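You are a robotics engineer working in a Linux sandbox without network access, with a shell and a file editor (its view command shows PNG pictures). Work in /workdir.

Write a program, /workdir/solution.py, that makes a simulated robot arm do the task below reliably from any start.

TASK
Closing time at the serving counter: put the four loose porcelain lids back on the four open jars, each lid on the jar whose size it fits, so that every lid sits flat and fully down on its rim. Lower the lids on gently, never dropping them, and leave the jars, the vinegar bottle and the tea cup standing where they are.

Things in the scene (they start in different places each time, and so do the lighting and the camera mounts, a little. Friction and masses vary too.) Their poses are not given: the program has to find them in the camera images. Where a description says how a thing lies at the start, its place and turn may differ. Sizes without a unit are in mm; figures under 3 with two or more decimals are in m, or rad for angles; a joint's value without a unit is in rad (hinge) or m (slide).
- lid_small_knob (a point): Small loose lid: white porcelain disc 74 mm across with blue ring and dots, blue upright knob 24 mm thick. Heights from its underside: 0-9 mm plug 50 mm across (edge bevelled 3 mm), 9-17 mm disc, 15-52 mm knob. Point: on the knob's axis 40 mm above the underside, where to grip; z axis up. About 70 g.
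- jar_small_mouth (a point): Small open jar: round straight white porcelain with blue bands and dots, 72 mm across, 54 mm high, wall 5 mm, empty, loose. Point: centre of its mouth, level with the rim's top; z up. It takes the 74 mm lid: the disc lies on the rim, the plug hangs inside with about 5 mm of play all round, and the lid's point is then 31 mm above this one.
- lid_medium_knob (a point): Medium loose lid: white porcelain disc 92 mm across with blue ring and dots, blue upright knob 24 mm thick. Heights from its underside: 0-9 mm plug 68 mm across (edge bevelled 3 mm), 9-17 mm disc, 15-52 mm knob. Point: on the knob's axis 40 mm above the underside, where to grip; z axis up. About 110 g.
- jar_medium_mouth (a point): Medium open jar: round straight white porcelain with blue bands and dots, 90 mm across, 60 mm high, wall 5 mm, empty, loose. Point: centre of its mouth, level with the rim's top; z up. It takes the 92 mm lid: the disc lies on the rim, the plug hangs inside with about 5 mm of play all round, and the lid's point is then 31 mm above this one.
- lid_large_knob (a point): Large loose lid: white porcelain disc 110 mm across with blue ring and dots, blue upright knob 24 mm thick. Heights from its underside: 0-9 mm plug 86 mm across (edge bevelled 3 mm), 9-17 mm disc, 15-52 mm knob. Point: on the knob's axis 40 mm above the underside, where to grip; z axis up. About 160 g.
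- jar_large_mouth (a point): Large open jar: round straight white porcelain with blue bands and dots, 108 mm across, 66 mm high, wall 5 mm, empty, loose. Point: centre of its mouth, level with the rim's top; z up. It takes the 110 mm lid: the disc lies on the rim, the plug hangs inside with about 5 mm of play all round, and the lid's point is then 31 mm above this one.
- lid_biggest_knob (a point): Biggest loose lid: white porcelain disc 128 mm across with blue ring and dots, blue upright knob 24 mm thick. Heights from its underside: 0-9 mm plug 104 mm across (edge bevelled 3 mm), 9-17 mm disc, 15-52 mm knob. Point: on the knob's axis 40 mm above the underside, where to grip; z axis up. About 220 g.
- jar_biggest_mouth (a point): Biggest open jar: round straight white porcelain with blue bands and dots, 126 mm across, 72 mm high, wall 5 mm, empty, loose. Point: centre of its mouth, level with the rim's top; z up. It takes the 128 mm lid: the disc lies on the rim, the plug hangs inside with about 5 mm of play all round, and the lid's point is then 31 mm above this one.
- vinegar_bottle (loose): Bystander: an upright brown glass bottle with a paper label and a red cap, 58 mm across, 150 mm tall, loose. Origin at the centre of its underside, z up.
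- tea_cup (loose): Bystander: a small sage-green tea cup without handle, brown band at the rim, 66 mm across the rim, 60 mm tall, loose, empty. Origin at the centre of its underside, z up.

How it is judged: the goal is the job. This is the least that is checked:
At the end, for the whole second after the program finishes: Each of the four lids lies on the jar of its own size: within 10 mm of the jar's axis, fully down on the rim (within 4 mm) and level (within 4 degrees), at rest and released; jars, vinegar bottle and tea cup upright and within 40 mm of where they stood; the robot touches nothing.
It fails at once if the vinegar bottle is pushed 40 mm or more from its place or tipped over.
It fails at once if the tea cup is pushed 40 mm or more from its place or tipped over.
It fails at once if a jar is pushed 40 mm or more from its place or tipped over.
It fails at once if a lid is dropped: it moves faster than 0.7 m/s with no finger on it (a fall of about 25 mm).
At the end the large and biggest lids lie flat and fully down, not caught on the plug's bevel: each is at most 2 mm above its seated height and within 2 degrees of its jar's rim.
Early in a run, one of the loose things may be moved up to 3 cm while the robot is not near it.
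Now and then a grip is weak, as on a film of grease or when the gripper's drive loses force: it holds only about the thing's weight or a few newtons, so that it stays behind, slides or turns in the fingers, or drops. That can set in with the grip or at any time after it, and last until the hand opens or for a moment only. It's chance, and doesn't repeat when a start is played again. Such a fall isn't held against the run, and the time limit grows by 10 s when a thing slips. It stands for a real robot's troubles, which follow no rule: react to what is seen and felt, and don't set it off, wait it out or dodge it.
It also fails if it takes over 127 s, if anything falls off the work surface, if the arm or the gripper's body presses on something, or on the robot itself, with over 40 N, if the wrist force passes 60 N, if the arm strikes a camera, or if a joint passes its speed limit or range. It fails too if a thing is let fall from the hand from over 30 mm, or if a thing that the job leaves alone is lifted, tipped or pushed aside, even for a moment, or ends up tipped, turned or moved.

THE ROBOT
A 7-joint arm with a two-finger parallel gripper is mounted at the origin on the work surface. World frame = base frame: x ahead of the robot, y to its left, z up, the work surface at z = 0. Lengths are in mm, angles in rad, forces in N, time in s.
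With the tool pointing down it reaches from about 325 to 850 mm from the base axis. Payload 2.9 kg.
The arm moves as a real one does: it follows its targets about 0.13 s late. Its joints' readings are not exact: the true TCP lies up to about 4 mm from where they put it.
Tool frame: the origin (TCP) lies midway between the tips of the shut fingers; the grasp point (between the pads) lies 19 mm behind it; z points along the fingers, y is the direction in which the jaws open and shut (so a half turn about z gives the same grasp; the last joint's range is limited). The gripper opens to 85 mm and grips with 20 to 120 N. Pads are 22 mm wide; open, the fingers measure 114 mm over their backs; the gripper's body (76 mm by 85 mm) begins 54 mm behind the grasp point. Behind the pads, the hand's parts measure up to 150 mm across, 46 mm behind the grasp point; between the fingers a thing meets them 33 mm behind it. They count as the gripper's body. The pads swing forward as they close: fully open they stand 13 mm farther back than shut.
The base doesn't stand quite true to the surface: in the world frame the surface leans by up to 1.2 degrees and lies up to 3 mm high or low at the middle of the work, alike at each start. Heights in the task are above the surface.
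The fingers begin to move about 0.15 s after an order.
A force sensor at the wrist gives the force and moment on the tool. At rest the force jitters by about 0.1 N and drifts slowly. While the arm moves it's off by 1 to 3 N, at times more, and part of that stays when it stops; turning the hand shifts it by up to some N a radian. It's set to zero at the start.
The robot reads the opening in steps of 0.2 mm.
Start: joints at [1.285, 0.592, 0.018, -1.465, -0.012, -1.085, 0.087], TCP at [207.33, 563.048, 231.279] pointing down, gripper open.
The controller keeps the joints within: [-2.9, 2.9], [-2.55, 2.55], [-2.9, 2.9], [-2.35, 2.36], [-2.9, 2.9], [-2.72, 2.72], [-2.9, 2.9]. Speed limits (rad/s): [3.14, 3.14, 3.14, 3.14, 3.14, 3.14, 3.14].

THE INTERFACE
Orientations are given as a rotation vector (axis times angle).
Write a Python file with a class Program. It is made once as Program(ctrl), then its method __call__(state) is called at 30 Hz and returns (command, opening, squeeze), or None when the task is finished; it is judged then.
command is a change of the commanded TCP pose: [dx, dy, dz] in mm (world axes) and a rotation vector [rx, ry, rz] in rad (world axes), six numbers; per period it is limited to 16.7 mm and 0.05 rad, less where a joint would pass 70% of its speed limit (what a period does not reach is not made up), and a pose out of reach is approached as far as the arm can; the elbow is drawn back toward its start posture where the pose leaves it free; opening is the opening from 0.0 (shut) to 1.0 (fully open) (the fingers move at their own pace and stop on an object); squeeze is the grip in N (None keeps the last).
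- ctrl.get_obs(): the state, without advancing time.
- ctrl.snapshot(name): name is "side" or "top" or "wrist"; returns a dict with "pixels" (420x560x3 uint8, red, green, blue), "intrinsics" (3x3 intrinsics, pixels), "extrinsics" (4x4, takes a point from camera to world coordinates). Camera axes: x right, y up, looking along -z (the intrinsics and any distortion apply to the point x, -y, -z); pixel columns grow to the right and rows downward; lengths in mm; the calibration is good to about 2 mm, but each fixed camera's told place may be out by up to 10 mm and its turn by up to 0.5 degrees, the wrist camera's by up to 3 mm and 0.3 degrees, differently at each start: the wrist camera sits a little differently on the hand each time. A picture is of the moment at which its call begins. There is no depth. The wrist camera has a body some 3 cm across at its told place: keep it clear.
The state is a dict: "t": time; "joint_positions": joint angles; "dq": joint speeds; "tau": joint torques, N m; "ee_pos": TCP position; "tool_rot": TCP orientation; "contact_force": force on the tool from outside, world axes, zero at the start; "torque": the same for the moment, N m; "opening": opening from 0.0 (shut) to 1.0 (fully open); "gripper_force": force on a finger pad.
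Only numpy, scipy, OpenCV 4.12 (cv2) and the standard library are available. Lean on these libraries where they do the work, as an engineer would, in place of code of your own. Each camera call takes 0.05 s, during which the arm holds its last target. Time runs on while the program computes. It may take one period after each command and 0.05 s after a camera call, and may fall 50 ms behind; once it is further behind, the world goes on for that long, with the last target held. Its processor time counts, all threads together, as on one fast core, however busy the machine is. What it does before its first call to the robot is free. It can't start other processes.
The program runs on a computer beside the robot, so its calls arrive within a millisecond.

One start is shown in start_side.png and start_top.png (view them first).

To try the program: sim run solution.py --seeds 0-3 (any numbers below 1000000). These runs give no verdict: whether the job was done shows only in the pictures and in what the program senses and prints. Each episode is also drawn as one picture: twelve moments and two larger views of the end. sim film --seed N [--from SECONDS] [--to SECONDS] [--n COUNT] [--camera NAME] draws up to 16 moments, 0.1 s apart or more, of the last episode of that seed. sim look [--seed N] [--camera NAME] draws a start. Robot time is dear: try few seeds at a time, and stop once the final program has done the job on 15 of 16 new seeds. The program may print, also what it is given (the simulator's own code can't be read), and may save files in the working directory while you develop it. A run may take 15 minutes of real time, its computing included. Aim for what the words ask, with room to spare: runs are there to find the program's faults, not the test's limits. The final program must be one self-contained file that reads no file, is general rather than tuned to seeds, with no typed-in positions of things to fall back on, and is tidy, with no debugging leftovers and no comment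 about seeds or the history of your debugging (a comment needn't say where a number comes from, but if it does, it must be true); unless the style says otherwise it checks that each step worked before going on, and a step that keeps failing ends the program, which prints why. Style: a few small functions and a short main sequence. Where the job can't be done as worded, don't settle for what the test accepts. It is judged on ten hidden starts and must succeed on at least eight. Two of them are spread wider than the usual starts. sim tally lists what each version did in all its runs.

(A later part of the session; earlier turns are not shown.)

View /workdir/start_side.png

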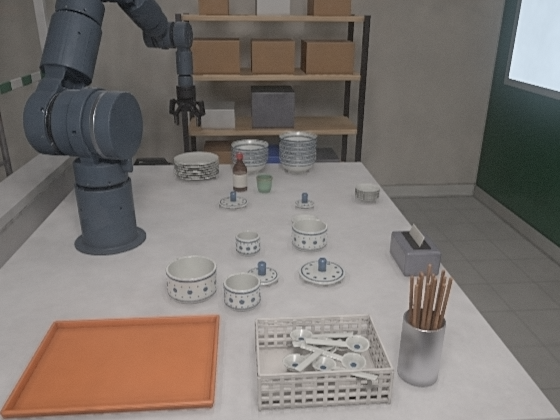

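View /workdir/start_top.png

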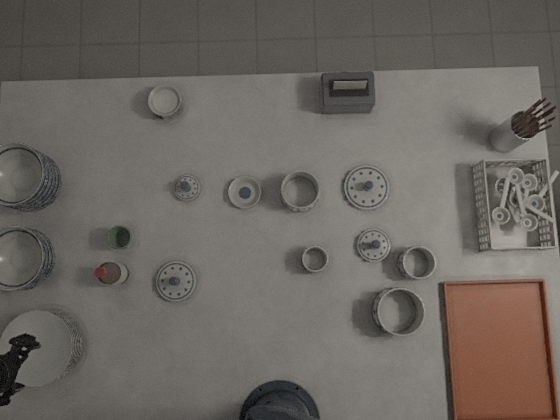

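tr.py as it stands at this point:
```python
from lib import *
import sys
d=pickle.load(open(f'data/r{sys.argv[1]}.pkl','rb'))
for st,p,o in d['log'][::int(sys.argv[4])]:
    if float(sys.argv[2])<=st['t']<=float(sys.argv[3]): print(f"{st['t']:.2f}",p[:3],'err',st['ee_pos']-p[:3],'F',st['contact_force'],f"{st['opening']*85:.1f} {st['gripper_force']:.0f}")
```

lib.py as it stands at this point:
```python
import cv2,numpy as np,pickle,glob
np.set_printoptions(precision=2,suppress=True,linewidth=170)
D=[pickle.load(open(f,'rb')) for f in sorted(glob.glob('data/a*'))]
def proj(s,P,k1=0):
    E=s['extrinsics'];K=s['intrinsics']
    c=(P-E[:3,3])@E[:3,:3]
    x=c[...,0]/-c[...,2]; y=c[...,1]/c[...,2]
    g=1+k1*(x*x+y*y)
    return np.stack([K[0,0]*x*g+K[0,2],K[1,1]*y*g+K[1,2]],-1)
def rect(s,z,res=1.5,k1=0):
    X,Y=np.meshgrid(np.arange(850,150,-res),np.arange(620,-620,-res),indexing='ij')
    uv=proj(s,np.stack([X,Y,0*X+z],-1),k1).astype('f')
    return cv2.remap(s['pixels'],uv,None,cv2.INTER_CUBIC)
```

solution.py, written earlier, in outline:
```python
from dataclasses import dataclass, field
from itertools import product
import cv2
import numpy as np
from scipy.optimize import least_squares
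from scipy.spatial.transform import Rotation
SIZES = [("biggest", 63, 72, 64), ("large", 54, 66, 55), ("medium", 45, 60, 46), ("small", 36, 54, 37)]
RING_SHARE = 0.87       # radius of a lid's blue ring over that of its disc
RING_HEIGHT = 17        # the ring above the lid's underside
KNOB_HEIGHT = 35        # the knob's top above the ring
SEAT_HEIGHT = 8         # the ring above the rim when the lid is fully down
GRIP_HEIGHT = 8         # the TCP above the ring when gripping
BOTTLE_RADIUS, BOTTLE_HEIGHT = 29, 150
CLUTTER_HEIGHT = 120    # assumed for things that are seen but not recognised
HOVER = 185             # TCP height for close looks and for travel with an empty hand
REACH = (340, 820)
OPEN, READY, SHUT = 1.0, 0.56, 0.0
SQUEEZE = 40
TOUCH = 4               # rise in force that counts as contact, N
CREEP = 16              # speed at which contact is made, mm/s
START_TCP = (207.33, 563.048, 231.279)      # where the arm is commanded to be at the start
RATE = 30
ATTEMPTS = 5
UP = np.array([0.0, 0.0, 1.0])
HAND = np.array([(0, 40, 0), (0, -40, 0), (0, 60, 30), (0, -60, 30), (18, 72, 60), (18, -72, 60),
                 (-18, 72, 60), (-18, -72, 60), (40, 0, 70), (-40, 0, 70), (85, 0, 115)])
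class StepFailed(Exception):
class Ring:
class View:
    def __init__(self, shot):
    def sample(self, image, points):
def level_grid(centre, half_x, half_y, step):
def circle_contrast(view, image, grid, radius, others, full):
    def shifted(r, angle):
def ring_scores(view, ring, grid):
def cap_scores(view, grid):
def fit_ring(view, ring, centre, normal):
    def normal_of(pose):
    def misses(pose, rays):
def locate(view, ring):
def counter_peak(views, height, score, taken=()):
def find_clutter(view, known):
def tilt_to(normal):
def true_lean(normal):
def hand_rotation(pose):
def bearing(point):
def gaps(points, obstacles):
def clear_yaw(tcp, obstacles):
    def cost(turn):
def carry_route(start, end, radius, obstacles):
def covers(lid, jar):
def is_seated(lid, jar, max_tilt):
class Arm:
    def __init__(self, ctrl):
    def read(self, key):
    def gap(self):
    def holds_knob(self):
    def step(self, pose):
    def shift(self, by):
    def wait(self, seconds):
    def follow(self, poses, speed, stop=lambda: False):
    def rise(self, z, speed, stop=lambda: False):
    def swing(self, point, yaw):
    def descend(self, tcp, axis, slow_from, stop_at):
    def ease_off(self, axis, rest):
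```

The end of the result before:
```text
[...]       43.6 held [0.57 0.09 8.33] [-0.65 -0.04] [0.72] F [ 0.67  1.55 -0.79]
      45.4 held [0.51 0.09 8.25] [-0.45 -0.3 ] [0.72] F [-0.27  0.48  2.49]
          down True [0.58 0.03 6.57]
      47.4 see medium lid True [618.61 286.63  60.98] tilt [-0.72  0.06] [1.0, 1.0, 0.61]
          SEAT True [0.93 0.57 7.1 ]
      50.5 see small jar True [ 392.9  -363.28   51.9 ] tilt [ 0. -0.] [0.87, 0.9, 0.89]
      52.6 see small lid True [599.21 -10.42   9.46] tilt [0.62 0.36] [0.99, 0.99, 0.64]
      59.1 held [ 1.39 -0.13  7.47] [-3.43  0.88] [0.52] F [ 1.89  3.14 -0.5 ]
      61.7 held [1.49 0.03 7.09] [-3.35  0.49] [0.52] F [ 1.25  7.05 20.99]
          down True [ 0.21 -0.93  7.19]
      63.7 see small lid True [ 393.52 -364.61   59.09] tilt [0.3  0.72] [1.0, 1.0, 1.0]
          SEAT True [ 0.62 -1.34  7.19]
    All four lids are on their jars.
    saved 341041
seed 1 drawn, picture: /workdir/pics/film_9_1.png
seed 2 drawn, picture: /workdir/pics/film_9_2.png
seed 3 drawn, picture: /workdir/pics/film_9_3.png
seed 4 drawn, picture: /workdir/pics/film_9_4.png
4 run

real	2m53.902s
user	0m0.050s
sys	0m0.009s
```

```bash
cd /workdir; python3 tr.py 354135 61.6 63.7 1; echo; python3 tr.py 354135 45.3 47 1; echo; python3 tr.py 339158 45.2 48.5 3; cat > h.py <<'E'
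from lib import *
import solution as S
from scipy.spatial.transform import Rotation as R
out=[]
for k,t in ((354135,59.9),(354135,62.6),(339158,69.6),(341041,59.1)):
    d=pickle.load(open(f'data/r{k}.pkl','rb'))
    n,s,st=min(d['shots'],key=lambda x:abs(x[2]['t']-t))
    out.append(cv2.resize(s['pixels'][170:350,180:380],None,fx=2.6,fy=2.6,interpolation=cv2.INTER_CUBIC))
cv2.imwrite('m.png',np.hstack(out)[...,::-1])
E
python3 h.py
```

View /workdir/m.png

```text
61.60 [570.19 242.6   70.39] err [ 1.34 -0.88  2.75] F [-0.74 -0.56 -0.35] 23.2 21
61.63 [570.19 242.6   69.86] err [ 1.1  -0.55  2.69] F [-0.49 -0.33 -0.46] 23.2 21
61.67 [570.21 242.58  69.32] err [ 0.86 -0.32  2.58] F [-0.31 -0.4  -0.79] 23.2 21
61.70 [570.23 242.56  68.79] err [ 0.65 -0.17  2.46] F [-0.56 -0.45 -0.57] 23.2 21
61.73 [570.27 242.52  68.26] err [ 0.45 -0.08  2.33] F [-0.7  -0.53 -0.56] 23.2 21
61.77 [570.31 242.49  67.72] err [ 0.29 -0.03  2.2 ] F [-1.04 -0.16 -0.53] 23.2 21
61.80 [570.36 242.45  67.19] err [0.17 0.01 2.1 ] F [-0.96  0.07 -0.62] 23.2 21
61.83 [570.41 242.42  66.66] err [0.07 0.03 2.02] F [-0.77 -0.27 -0.47] 23.2 21
61.87 [570.47 242.38  66.12] err [-0.03  0.03  1.95] F [-0.57 -0.13 -0.1 ] 23.2 21
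61.90 [570.53 242.35  65.59] err [-0.12  0.01  1.9 ] F [-0.34  0.12  0.05] 23.2 21
61.93 [570.59 242.32  65.06] err [-0.21 -0.01  1.84] F [-0.67 -0.51 -0.52] 23.2 21
61.97 [570.65 242.29  64.52] err [-0.3  -0.04  1.79] F [-0.61 -0.24 -0.58] 23.2 21
62.00 [570.71 242.27  63.99] err [-0.38 -0.08  1.76] F [-0.4  -0.44 -0.61] 23.2 21
62.03 [570.77 242.25  63.46] err [-0.47 -0.11  1.72] F [-0.37 -0.37 -0.63] 23.2 21
62.07 [570.83 242.23  62.92] err [-0.56 -0.16  1.7 ] F [-0.3  -0.22 -0.37] 23.2 21
62.10 [570.9  242.21  62.39] err [-0.64 -0.21  1.68] F [-0.65 -0.1   0.08] 23.2 21
62.13 [570.97 242.2   61.86] err [-0.73 -0.26  1.66] F [-0.53 -0.26  0.05] 23.2 20
62.17 [571.03 242.19  61.32] err [-0.84 -0.32  1.61] F [-0.37 -0.33  0.89] 23.2 21
62.20 [571.1  242.18  60.79] err [-0.87 -0.29  1.66] F [-0.52  0.25  2.27] 23.2 21
62.23 [571.17 242.17  60.26] err [-0.89 -0.26  1.73] F [-0.21  0.24  2.39] 23.2 21
62.27 [571.24 242.17  59.72] err [-0.96 -0.26  1.73] F [-0.4   0.51  2.3 ] 23.2 22
62.30 [571.3  242.16  59.19] err [-1.07 -0.29  1.65] F [-0.74  0.35  2.05] 23.2 22
62.33 [571.37 242.15  58.66] err [-1.21 -0.33  1.56] F [-0.54  0.36  2.14] 23.2 22
62.37 [571.44 242.15  58.12] err [-1.2  -0.39  1.79] F [-2.75  1.68 14.01] 22.8 43
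62.40 [571.44 242.15  59.92] err [-0.99 -0.46 -0.01] F [-2.07  1.57 15.51] 22.8 43
62.43 [571.44 242.15  60.18] err [-0.96 -0.4  -0.31] F [-3.24  2.23 20.99] 22.8 44
62.47 [571.44 242.15  60.54] err [-0.99 -0.37 -0.69] F [-2.54  1.72 20.08] 22.8 44
62.50 [571.44 242.15  60.89] err [-1.01 -0.38 -1.03] F [-2.03  1.87 18.52] 22.8 44
62.53 [571.44 242.15  61.21] err [-1.   -0.39 -1.35] F [-2.09  2.23 20.12] 22.8 44
62.57 [571.44 242.15  61.56] err [-1.02 -0.4  -1.69] F [-1.6   2.16 18.35] 22.8 44
62.65 [571.44 242.15  61.56] err [-1.04 -0.4  -1.69] F [-0.98  2.07 17.61] 22.8 44
62.68 [571.44 242.15  61.56] err [-1.04 -0.4  -1.68] F [-0.78  2.07 17.46] 22.8 44
62.72 [571.44 242.15  61.56] err [-1.05 -0.41 -1.69] F [-0.56  2.14 17.35] 22.8 44
62.75 [571.44 242.15  61.56] err [-1.05 -0.42 -1.68] F [-0.37  2.08 16.76] 22.8 44
62.78 [571.44 242.15  61.56] err [-1.13 -0.45 -1.8 ] F [1.28 0.26 1.73] 24.2 0
62.82 [571.44 242.15  61.56] err [-2.32 -0.9  -2.71] F [-0.99  1.31  5.24] 28.8 3
62.85 [571.44 242.15  61.56] err [-2.5  -0.7  -3.06] F [-1.43  1.21  4.25] 33.7 2
62.88 [571.44 242.15  61.56] err [-2.37 -0.67 -2.79] F [-0.18 -0.11  0.17] 38.7 0
62.92 [571.44 242.15  61.56] err [-2.37 -0.82 -2.59] F [-0.39 -0.13  0.59] 43.5 0
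62.95 [571.44 242.15  61.56] err [-2.19 -0.92 -2.61] F [0.26 0.25 0.54] 47.0 0
62.98 [571.44 242.15  61.56] err [-2.44 -1.16 -2.8 ] F [-0.53  0.11  0.16] 47.4 0
63.02 [571.44 242.15  61.56] err [-2.63 -1.3  -2.88] F [-0.7  -0.3   0.04] 47.7 0
63.05 [571.44 242.15  61.56] err [-2.48 -1.2  -2.77] F [-0.03  0.15  0.37] 47.7 0
63.08 [571.44 242.15  61.56] err [-2.33 -1.1  -2.56] F [-0.75 -0.1   0.58] 47.7 0
63.12 [571.44 242.15  61.56] err [-1.81 -0.81 -2.32] F [-0.33 -0.31  0.81] 47.7 0
63.15 [571.47 242.16  61.95] err [-1.22 -0.49 -2.45] F [-0.09 -0.3   0.62] 47.7 0
63.18 [571.57 242.2   63.11] err [-0.86 -0.3  -3.34] F [-0.58 -0.19  0.12] 47.7 0
63.22 [571.72 242.26  65.02] err [-0.55 -0.13 -4.98] F [-0.6  -0.53  0.39] 47.7 0
63.25 [571.94 242.35  67.66] err [-0.35  0.02 -7.41] F [-0.53 -0.34  0.51] 47.7 0
63.28 [572.21 242.46  71.  ] err [ -0.27   0.15 -10.55] F [-0.3   0.02  0.02] 47.7 0
63.32 [572.53 242.59  74.99] err [ -0.91  -0.07 -14.16] F [ 0.25 -0.13 -0.47] 47.7 0
63.35 [572.91 242.75  79.59] err [ -2.34  -0.73 -18.11] F [-0.45 -0.66 -0.74] 47.7 0
63.38 [573.32 242.92  84.73] err [ -3.99  -1.55 -21.86] F [-0.86 -1.04 -1.17] 47.7 0
63.42 [573.78 243.1   90.36] err [ -5.07  -2.19 -24.71] F [-1.01 -1.51 -1.18] 47.7 0
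63.45 [573.87 243.14  96.42] err [ -4.88  -2.31 -26.38] F [-0.63 -1.1  -0.11] 47.7 0
63.48 [573.87 243.14 102.82] err [ -3.92  -2.07 -27.09] F [-0.6  -0.92  0.14] 47.7 0
63.52 [573.87 243.14 109.48] err [ -2.74  -1.7  -27.16] F [ 0.92 -0.48 -0.07] 47.7 0
63.55 [573.87 243.14 116.31] err [ -1.62  -1.38 -26.84] F [ 1.1  -0.22  0.13] 47.7 0
63.58 [573.87 243.14 123.22] err [ -0.64  -1.16 -26.3 ] F [0.66 0.04 0.54] 47.7 0
63.62 [573.87 243.14 130.14] err [  0.06  -1.06 -25.75] F [ 0.4  -0.39 -0.13] 47.7 0
63.65 [573.87 243.14 136.97] err [  0.41  -1.06 -25.25] F [ 0.8  -0.94  0.62] 47.7 0
63.68 [573.87 243.14 143.63] err [  0.54  -1.14 -24.71] F [ 0.26 -0.28  0.41] 47.7 0

45.33 [ 495.29 -359.1    86.92] err [-0.31  0.13  1.63] F [-1.74 -0.08 -0.85] 22.8 39
45.36 [ 495.32 -359.11   86.38] err [-0.1  -0.04  1.92] F [-1.52  0.   -0.6 ] 22.8 39
45.39 [ 495.33 -359.11   85.85] err [ 0.1  -0.19  2.2 ] F [-1.47 -0.04 -0.78] 22.8 39
45.42 [ 495.34 -359.11   85.32] err [ 0.25 -0.28  2.41] F [-1.3  -0.24 -0.59] 22.8 39
45.46 [ 495.33 -359.1    84.78] err [ 0.34 -0.33  2.52] F [-1.36 -0.1  -0.56] 22.8 39
45.49 [ 495.32 -359.09   84.25] err [ 0.37 -0.33  2.56] F [-1.6  -0.36 -1.  ] 22.8 39
45.52 [ 495.31 -359.08   83.72] err [ 0.37 -0.29  2.52] F [-1.23 -0.53 -0.8 ] 22.8 39
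45.56 [ 495.3  -359.07   83.18] err [ 0.32 -0.24  2.43] F [-1.15 -0.61 -0.7 ] 22.8 39
45.59 [ 495.29 -359.06   82.65] err [ 0.26 -0.19  2.32] F [-1.32 -0.61 -1.03] 22.8 39
45.62 [ 495.29 -359.06   82.12] err [ 0.2  -0.13  2.21] F [-1.47 -0.69 -0.37] 22.8 39
45.66 [ 495.29 -359.06   81.58] err [ 0.14 -0.09  2.12] F [-1.28 -0.64 -0.5 ] 22.8 39
45.69 [ 495.29 -359.06   81.05] err [ 0.09 -0.06  2.04] F [-1.42 -0.81 -0.83] 22.8 39
45.73 [ 495.3  -359.07   80.52] err [ 0.05 -0.04  1.97] F [-1.2  -0.69 -1.03] 22.8 39
45.76 [ 495.3  -359.07   79.98] err [ 0.02 -0.03  1.94] F [-1.32 -0.33 -0.93] 22.8 39
45.79 [ 495.31 -359.08   79.45] err [ 0.01 -0.02  1.91] F [-1.71 -0.2  -0.77] 22.8 39
45.83 [ 495.32 -359.08   78.92] err [-0.01 -0.02  1.89] F [-1.56 -0.17 -0.63] 22.8 39
45.86 [ 495.33 -359.09   78.38] err [-0.01 -0.02  1.89] F [-1.5  -0.13 -0.72] 22.8 39
45.89 [ 495.34 -359.09   77.85] err [-0.01 -0.02  1.88] F [-1.73 -0.39 -0.78] 22.8 39
45.92 [ 495.34 -359.1    77.32] err [-0.01 -0.02  1.88] F [-1.6  -0.22 -0.82] 22.8 39
45.96 [ 495.35 -359.1    76.78] err [-0.01 -0.03  1.88] F [-1.38 -0.21 -0.81] 22.8 39
45.99 [ 495.36 -359.11   76.25] err [-0.01 -0.02  1.87] F [-1.32 -0.52 -0.54] 22.8 39
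46.02 [ 495.37 -359.11   75.72] err [-0.03 -0.01  1.88] F [-1.76  0.22  1.97] 22.8 40
46.06 [ 495.37 -359.11   75.18] err [-0.01 -0.1   2.12] F [-2.05  1.36  7.4 ] 22.8 40
46.09 [ 495.37 -359.11   77.3 ] err [ 0.19 -0.35 -0.04] F [-2.05  1.41  8.86] 22.8 40
46.12 [ 495.37 -359.11   77.43] err [ 0.28 -0.48 -0.25] F [-2.36  3.12 14.54] 22.8 41
46.16 [ 495.37 -359.11   77.67] err [ 0.32 -0.56 -0.49] F [-2.24  2.46 13.76] 22.8 41
46.19 [ 495.37 -359.11   77.9 ] err [ 0.33 -0.57 -0.74] F [-2.68  3.74 16.77] 22.8 41
46.23 [ 495.37 -359.11   78.18] err [ 0.33 -0.57 -1.03] F [-2.92  4.54 18.54] 22.8 41
46.26 [ 495.37 -359.11   78.51] err [ 0.34 -0.57 -1.37] F [-3.28  4.76 20.49] 22.8 42
46.34 [ 495.37 -359.11   78.51] err [ 0.33 -0.56 -1.41] F [-3.86  6.34 25.26] 22.8 42
46.38 [ 495.37 -359.11   78.51] err [ 0.33 -0.55 -1.42] F [-4.07  6.75 26.93] 22.8 42
46.41 [ 495.37 -359.11   78.51] err [ 0.33 -0.55 -1.42] F [-4.21  7.14 28.28] 22.8 42
46.44 [ 495.37 -359.11   78.51] err [ 0.32 -0.55 -1.44] F [-4.48  7.41 29.94] 22.8 42
46.48 [ 495.37 -359.11   78.51] err [ 0.61 -0.82 -1.63] F [-1.32 -1.19  4.15] 24.2 1
46.51 [ 495.37 -359.11   78.51] err [ 0.01 -0.29 -2.99] F [-1.4  -0.19  0.7 ] 28.6 0
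46.54 [ 495.37 -359.11   78.51] err [-1.28  0.64 -4.55] F [-2.54  0.44 -1.63] 33.4 0
46.58 [ 495.37 -359.11   78.51] err [-1.77  1.08 -4.9 ] F [-2.41  0.29 -1.38] 38.5 0
46.61 [ 495.37 -359.11   78.51] err [-1.34  0.78 -4.25] F [-1.67 -0.47  0.22] 43.5 0
46.64 [ 495.37 -359.11   78.51] err [-1.    0.45 -3.79] F [-1.15 -0.4   0.77] 47.0 0
46.67 [ 495.37 -359.11   78.51] err [-1.14  0.44 -4.11] F [-1.28 -0.54  0.48] 47.4 0
46.71 [ 495.37 -359.11   78.51] err [-1.55  0.7  -4.79] F [-2.   -0.38 -0.02] 47.7 0
46.74 [ 495.37 -359.11   78.51] err [-1.65  0.81 -5.1 ] F [-1.96 -0.18 -0.47] 47.7 0
46.77 [ 495.37 -359.11   78.51] err [-1.58  0.79 -4.94] F [-1.51 -0.32  0.12] 47.7 0
46.81 [ 495.37 -359.11   78.51] err [-1.63  0.85 -4.63] F [-1.78 -0.28  0.2 ] 47.7 0
46.84 [ 495.37 -359.11   78.96] err [-1.55  0.85 -4.65] F [-1.66 -0.12  0.15] 47.7 0
46.88 [ 495.37 -359.11   80.32] err [-1.35  0.74 -5.41] F [-1.38 -0.24  0.15] 47.7 0
46.91 [ 495.37 -359.11   82.56] err [-1.07  0.53 -6.83] F [-1.52 -0.5   0.18] 47.7 0
46.94 [ 495.37 -359.11   85.64] err [-0.62  0.24 -8.9 ] F [-0.96 -0.81 -0.24] 47.7 0
46.98 [ 495.37 -359.11   89.51] err [ -0.01  -0.13 -11.48] F [-1.27 -0.62 -0.18] 47.7 0

45.27 [456.97 148.17  93.8 ] err [ 2.97  2.08 32.42] F [-3.07  2.06  0.88] 47.7 0
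45.38 [456.87 147.81  75.96] err [ 2.51  1.8  26.78] F [-3.45  0.99  0.71] 47.7 0
45.48 [456.81 147.6   65.47] err [ 1.87  1.33 17.67] F [-3.54  1.05  0.72] 47.7 0
45.58 [456.8  147.55  63.39] err [1.12 0.83 6.88] F [-3.35  0.46 -0.39] 47.7 0
45.67 [456.8  147.55  63.39] err [0.54 0.46 1.98] F [-3.88  0.68 -0.14] 47.7 0
45.77 [456.74 147.53  62.86] err [1.39 0.58 2.56] F [-3.34  0.69  0.74] 47.7 0
45.88 [456.54 147.44  59.66] err [1.69 0.73 5.3 ] F [-3.99  0.61  0.67] 47.7 0
45.98 [456.29 147.34  54.06] err [2.18 0.84 8.45] F [-3.23  0.57  0.89] 47.7 0
46.08 [456.09 147.25  47.06] err [1.37 0.77 9.35] F [-3.67  1.5   0.36] 47.7 0
46.17 [456.04 147.21  40.06] err [0.36 0.26 8.39] F [-4.03  0.45 -0.23] 47.7 0
46.27 [456.14 147.24  33.93] err [-0.32 -0.11  6.81] F [-3.64  1.07  0.52] 47.7 0
46.38 [456.3  147.31  30.02] err [-0.66 -0.33  4.17] F [-3.71  0.9   0.01] 47.7 0
46.48 [456.47 147.4   27.86] err [-0.73 -0.4   2.07] F [-3.65  1.46  0.79] 47.7 0
46.58 [456.61 147.47  26.26] err [-0.42 -0.27  1.57] F [-3.83  0.6   0.37] 47.7 0
46.67 [456.67 147.51  24.66] err [-0.01 -0.07  2.01] F [-3.73  1.02  0.46] 47.7 0
46.77 [456.68 147.52  23.6 ] err [0.26 0.12 1.72] F [-3.3   0.83  0.72] 47.7 0
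46.88 [456.68 147.52  23.6 ] err [0.11 0.09 0.31] F [-3.36  1.23  0.61] 47.7 0
46.98 [456.68 147.52  23.6 ] err [ 0.05  0.03 -0.01] F [-3.31  1.07  0.6 ] 36.8 0
47.08 [456.68 147.52  23.6 ] err [0.12 0.   0.11] F [-5.31  2.27 13.44] 22.8 40
47.17 [456.68 147.52  23.6 ] err [0.36 0.13 0.18] F [-3.38  1.92  5.44] 22.8 40
47.43 [456.68 147.52  23.98] err [ 0.35  0.11 -0.2 ] F [-3.36  1.62  5.03] 22.8 40
47.53 [456.68 147.52  29.63] err [ 0.35  0.11 -5.85] F [-3.37  1.67  5.01] 22.8 40
47.63 [456.68 147.52  41.14] err [  0.14   0.16 -17.19] F [-2.54  1.03 -1.6 ] 22.8 39
47.73 [456.68 147.52  56.6 ] err [ -4.06   0.11 -25.13] F [-4.51  2.56 -1.28] 22.8 39
47.83 [456.68 147.52  73.46] err [ -5.62  -1.6  -25.3 ] F [-4.05  0.64 -0.  ] 22.8 39
47.93 [456.68 147.52  88.93] err [ -6.09  -2.35 -22.73] F [-3.71  0.46 -0.43] 22.8 39
48.03 [456.68 147.52 100.43] err [ -5.26  -1.72 -17.81] F [-3.32  0.91  0.96] 22.8 39
48.13 [456.68 147.52 106.08] err [ -4.34  -1.62 -10.47] F [-3.64  0.22 -0.03] 22.8 39
48.23 [457.5  147.77 106.47] err [-2.68 -1.18 -2.58] F [-3.16  1.02  0.47] 22.8 39
48.33 [461.74 149.07 106.47] err [-5.48 -2.18 -0.76] F [-3.81  1.15 -0.41] 22.8 39
48.43 [469.33 151.4  106.47] err [-9.37 -4.35  1.23] F [-4.72  0.13 -0.45] 22.8 39
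```

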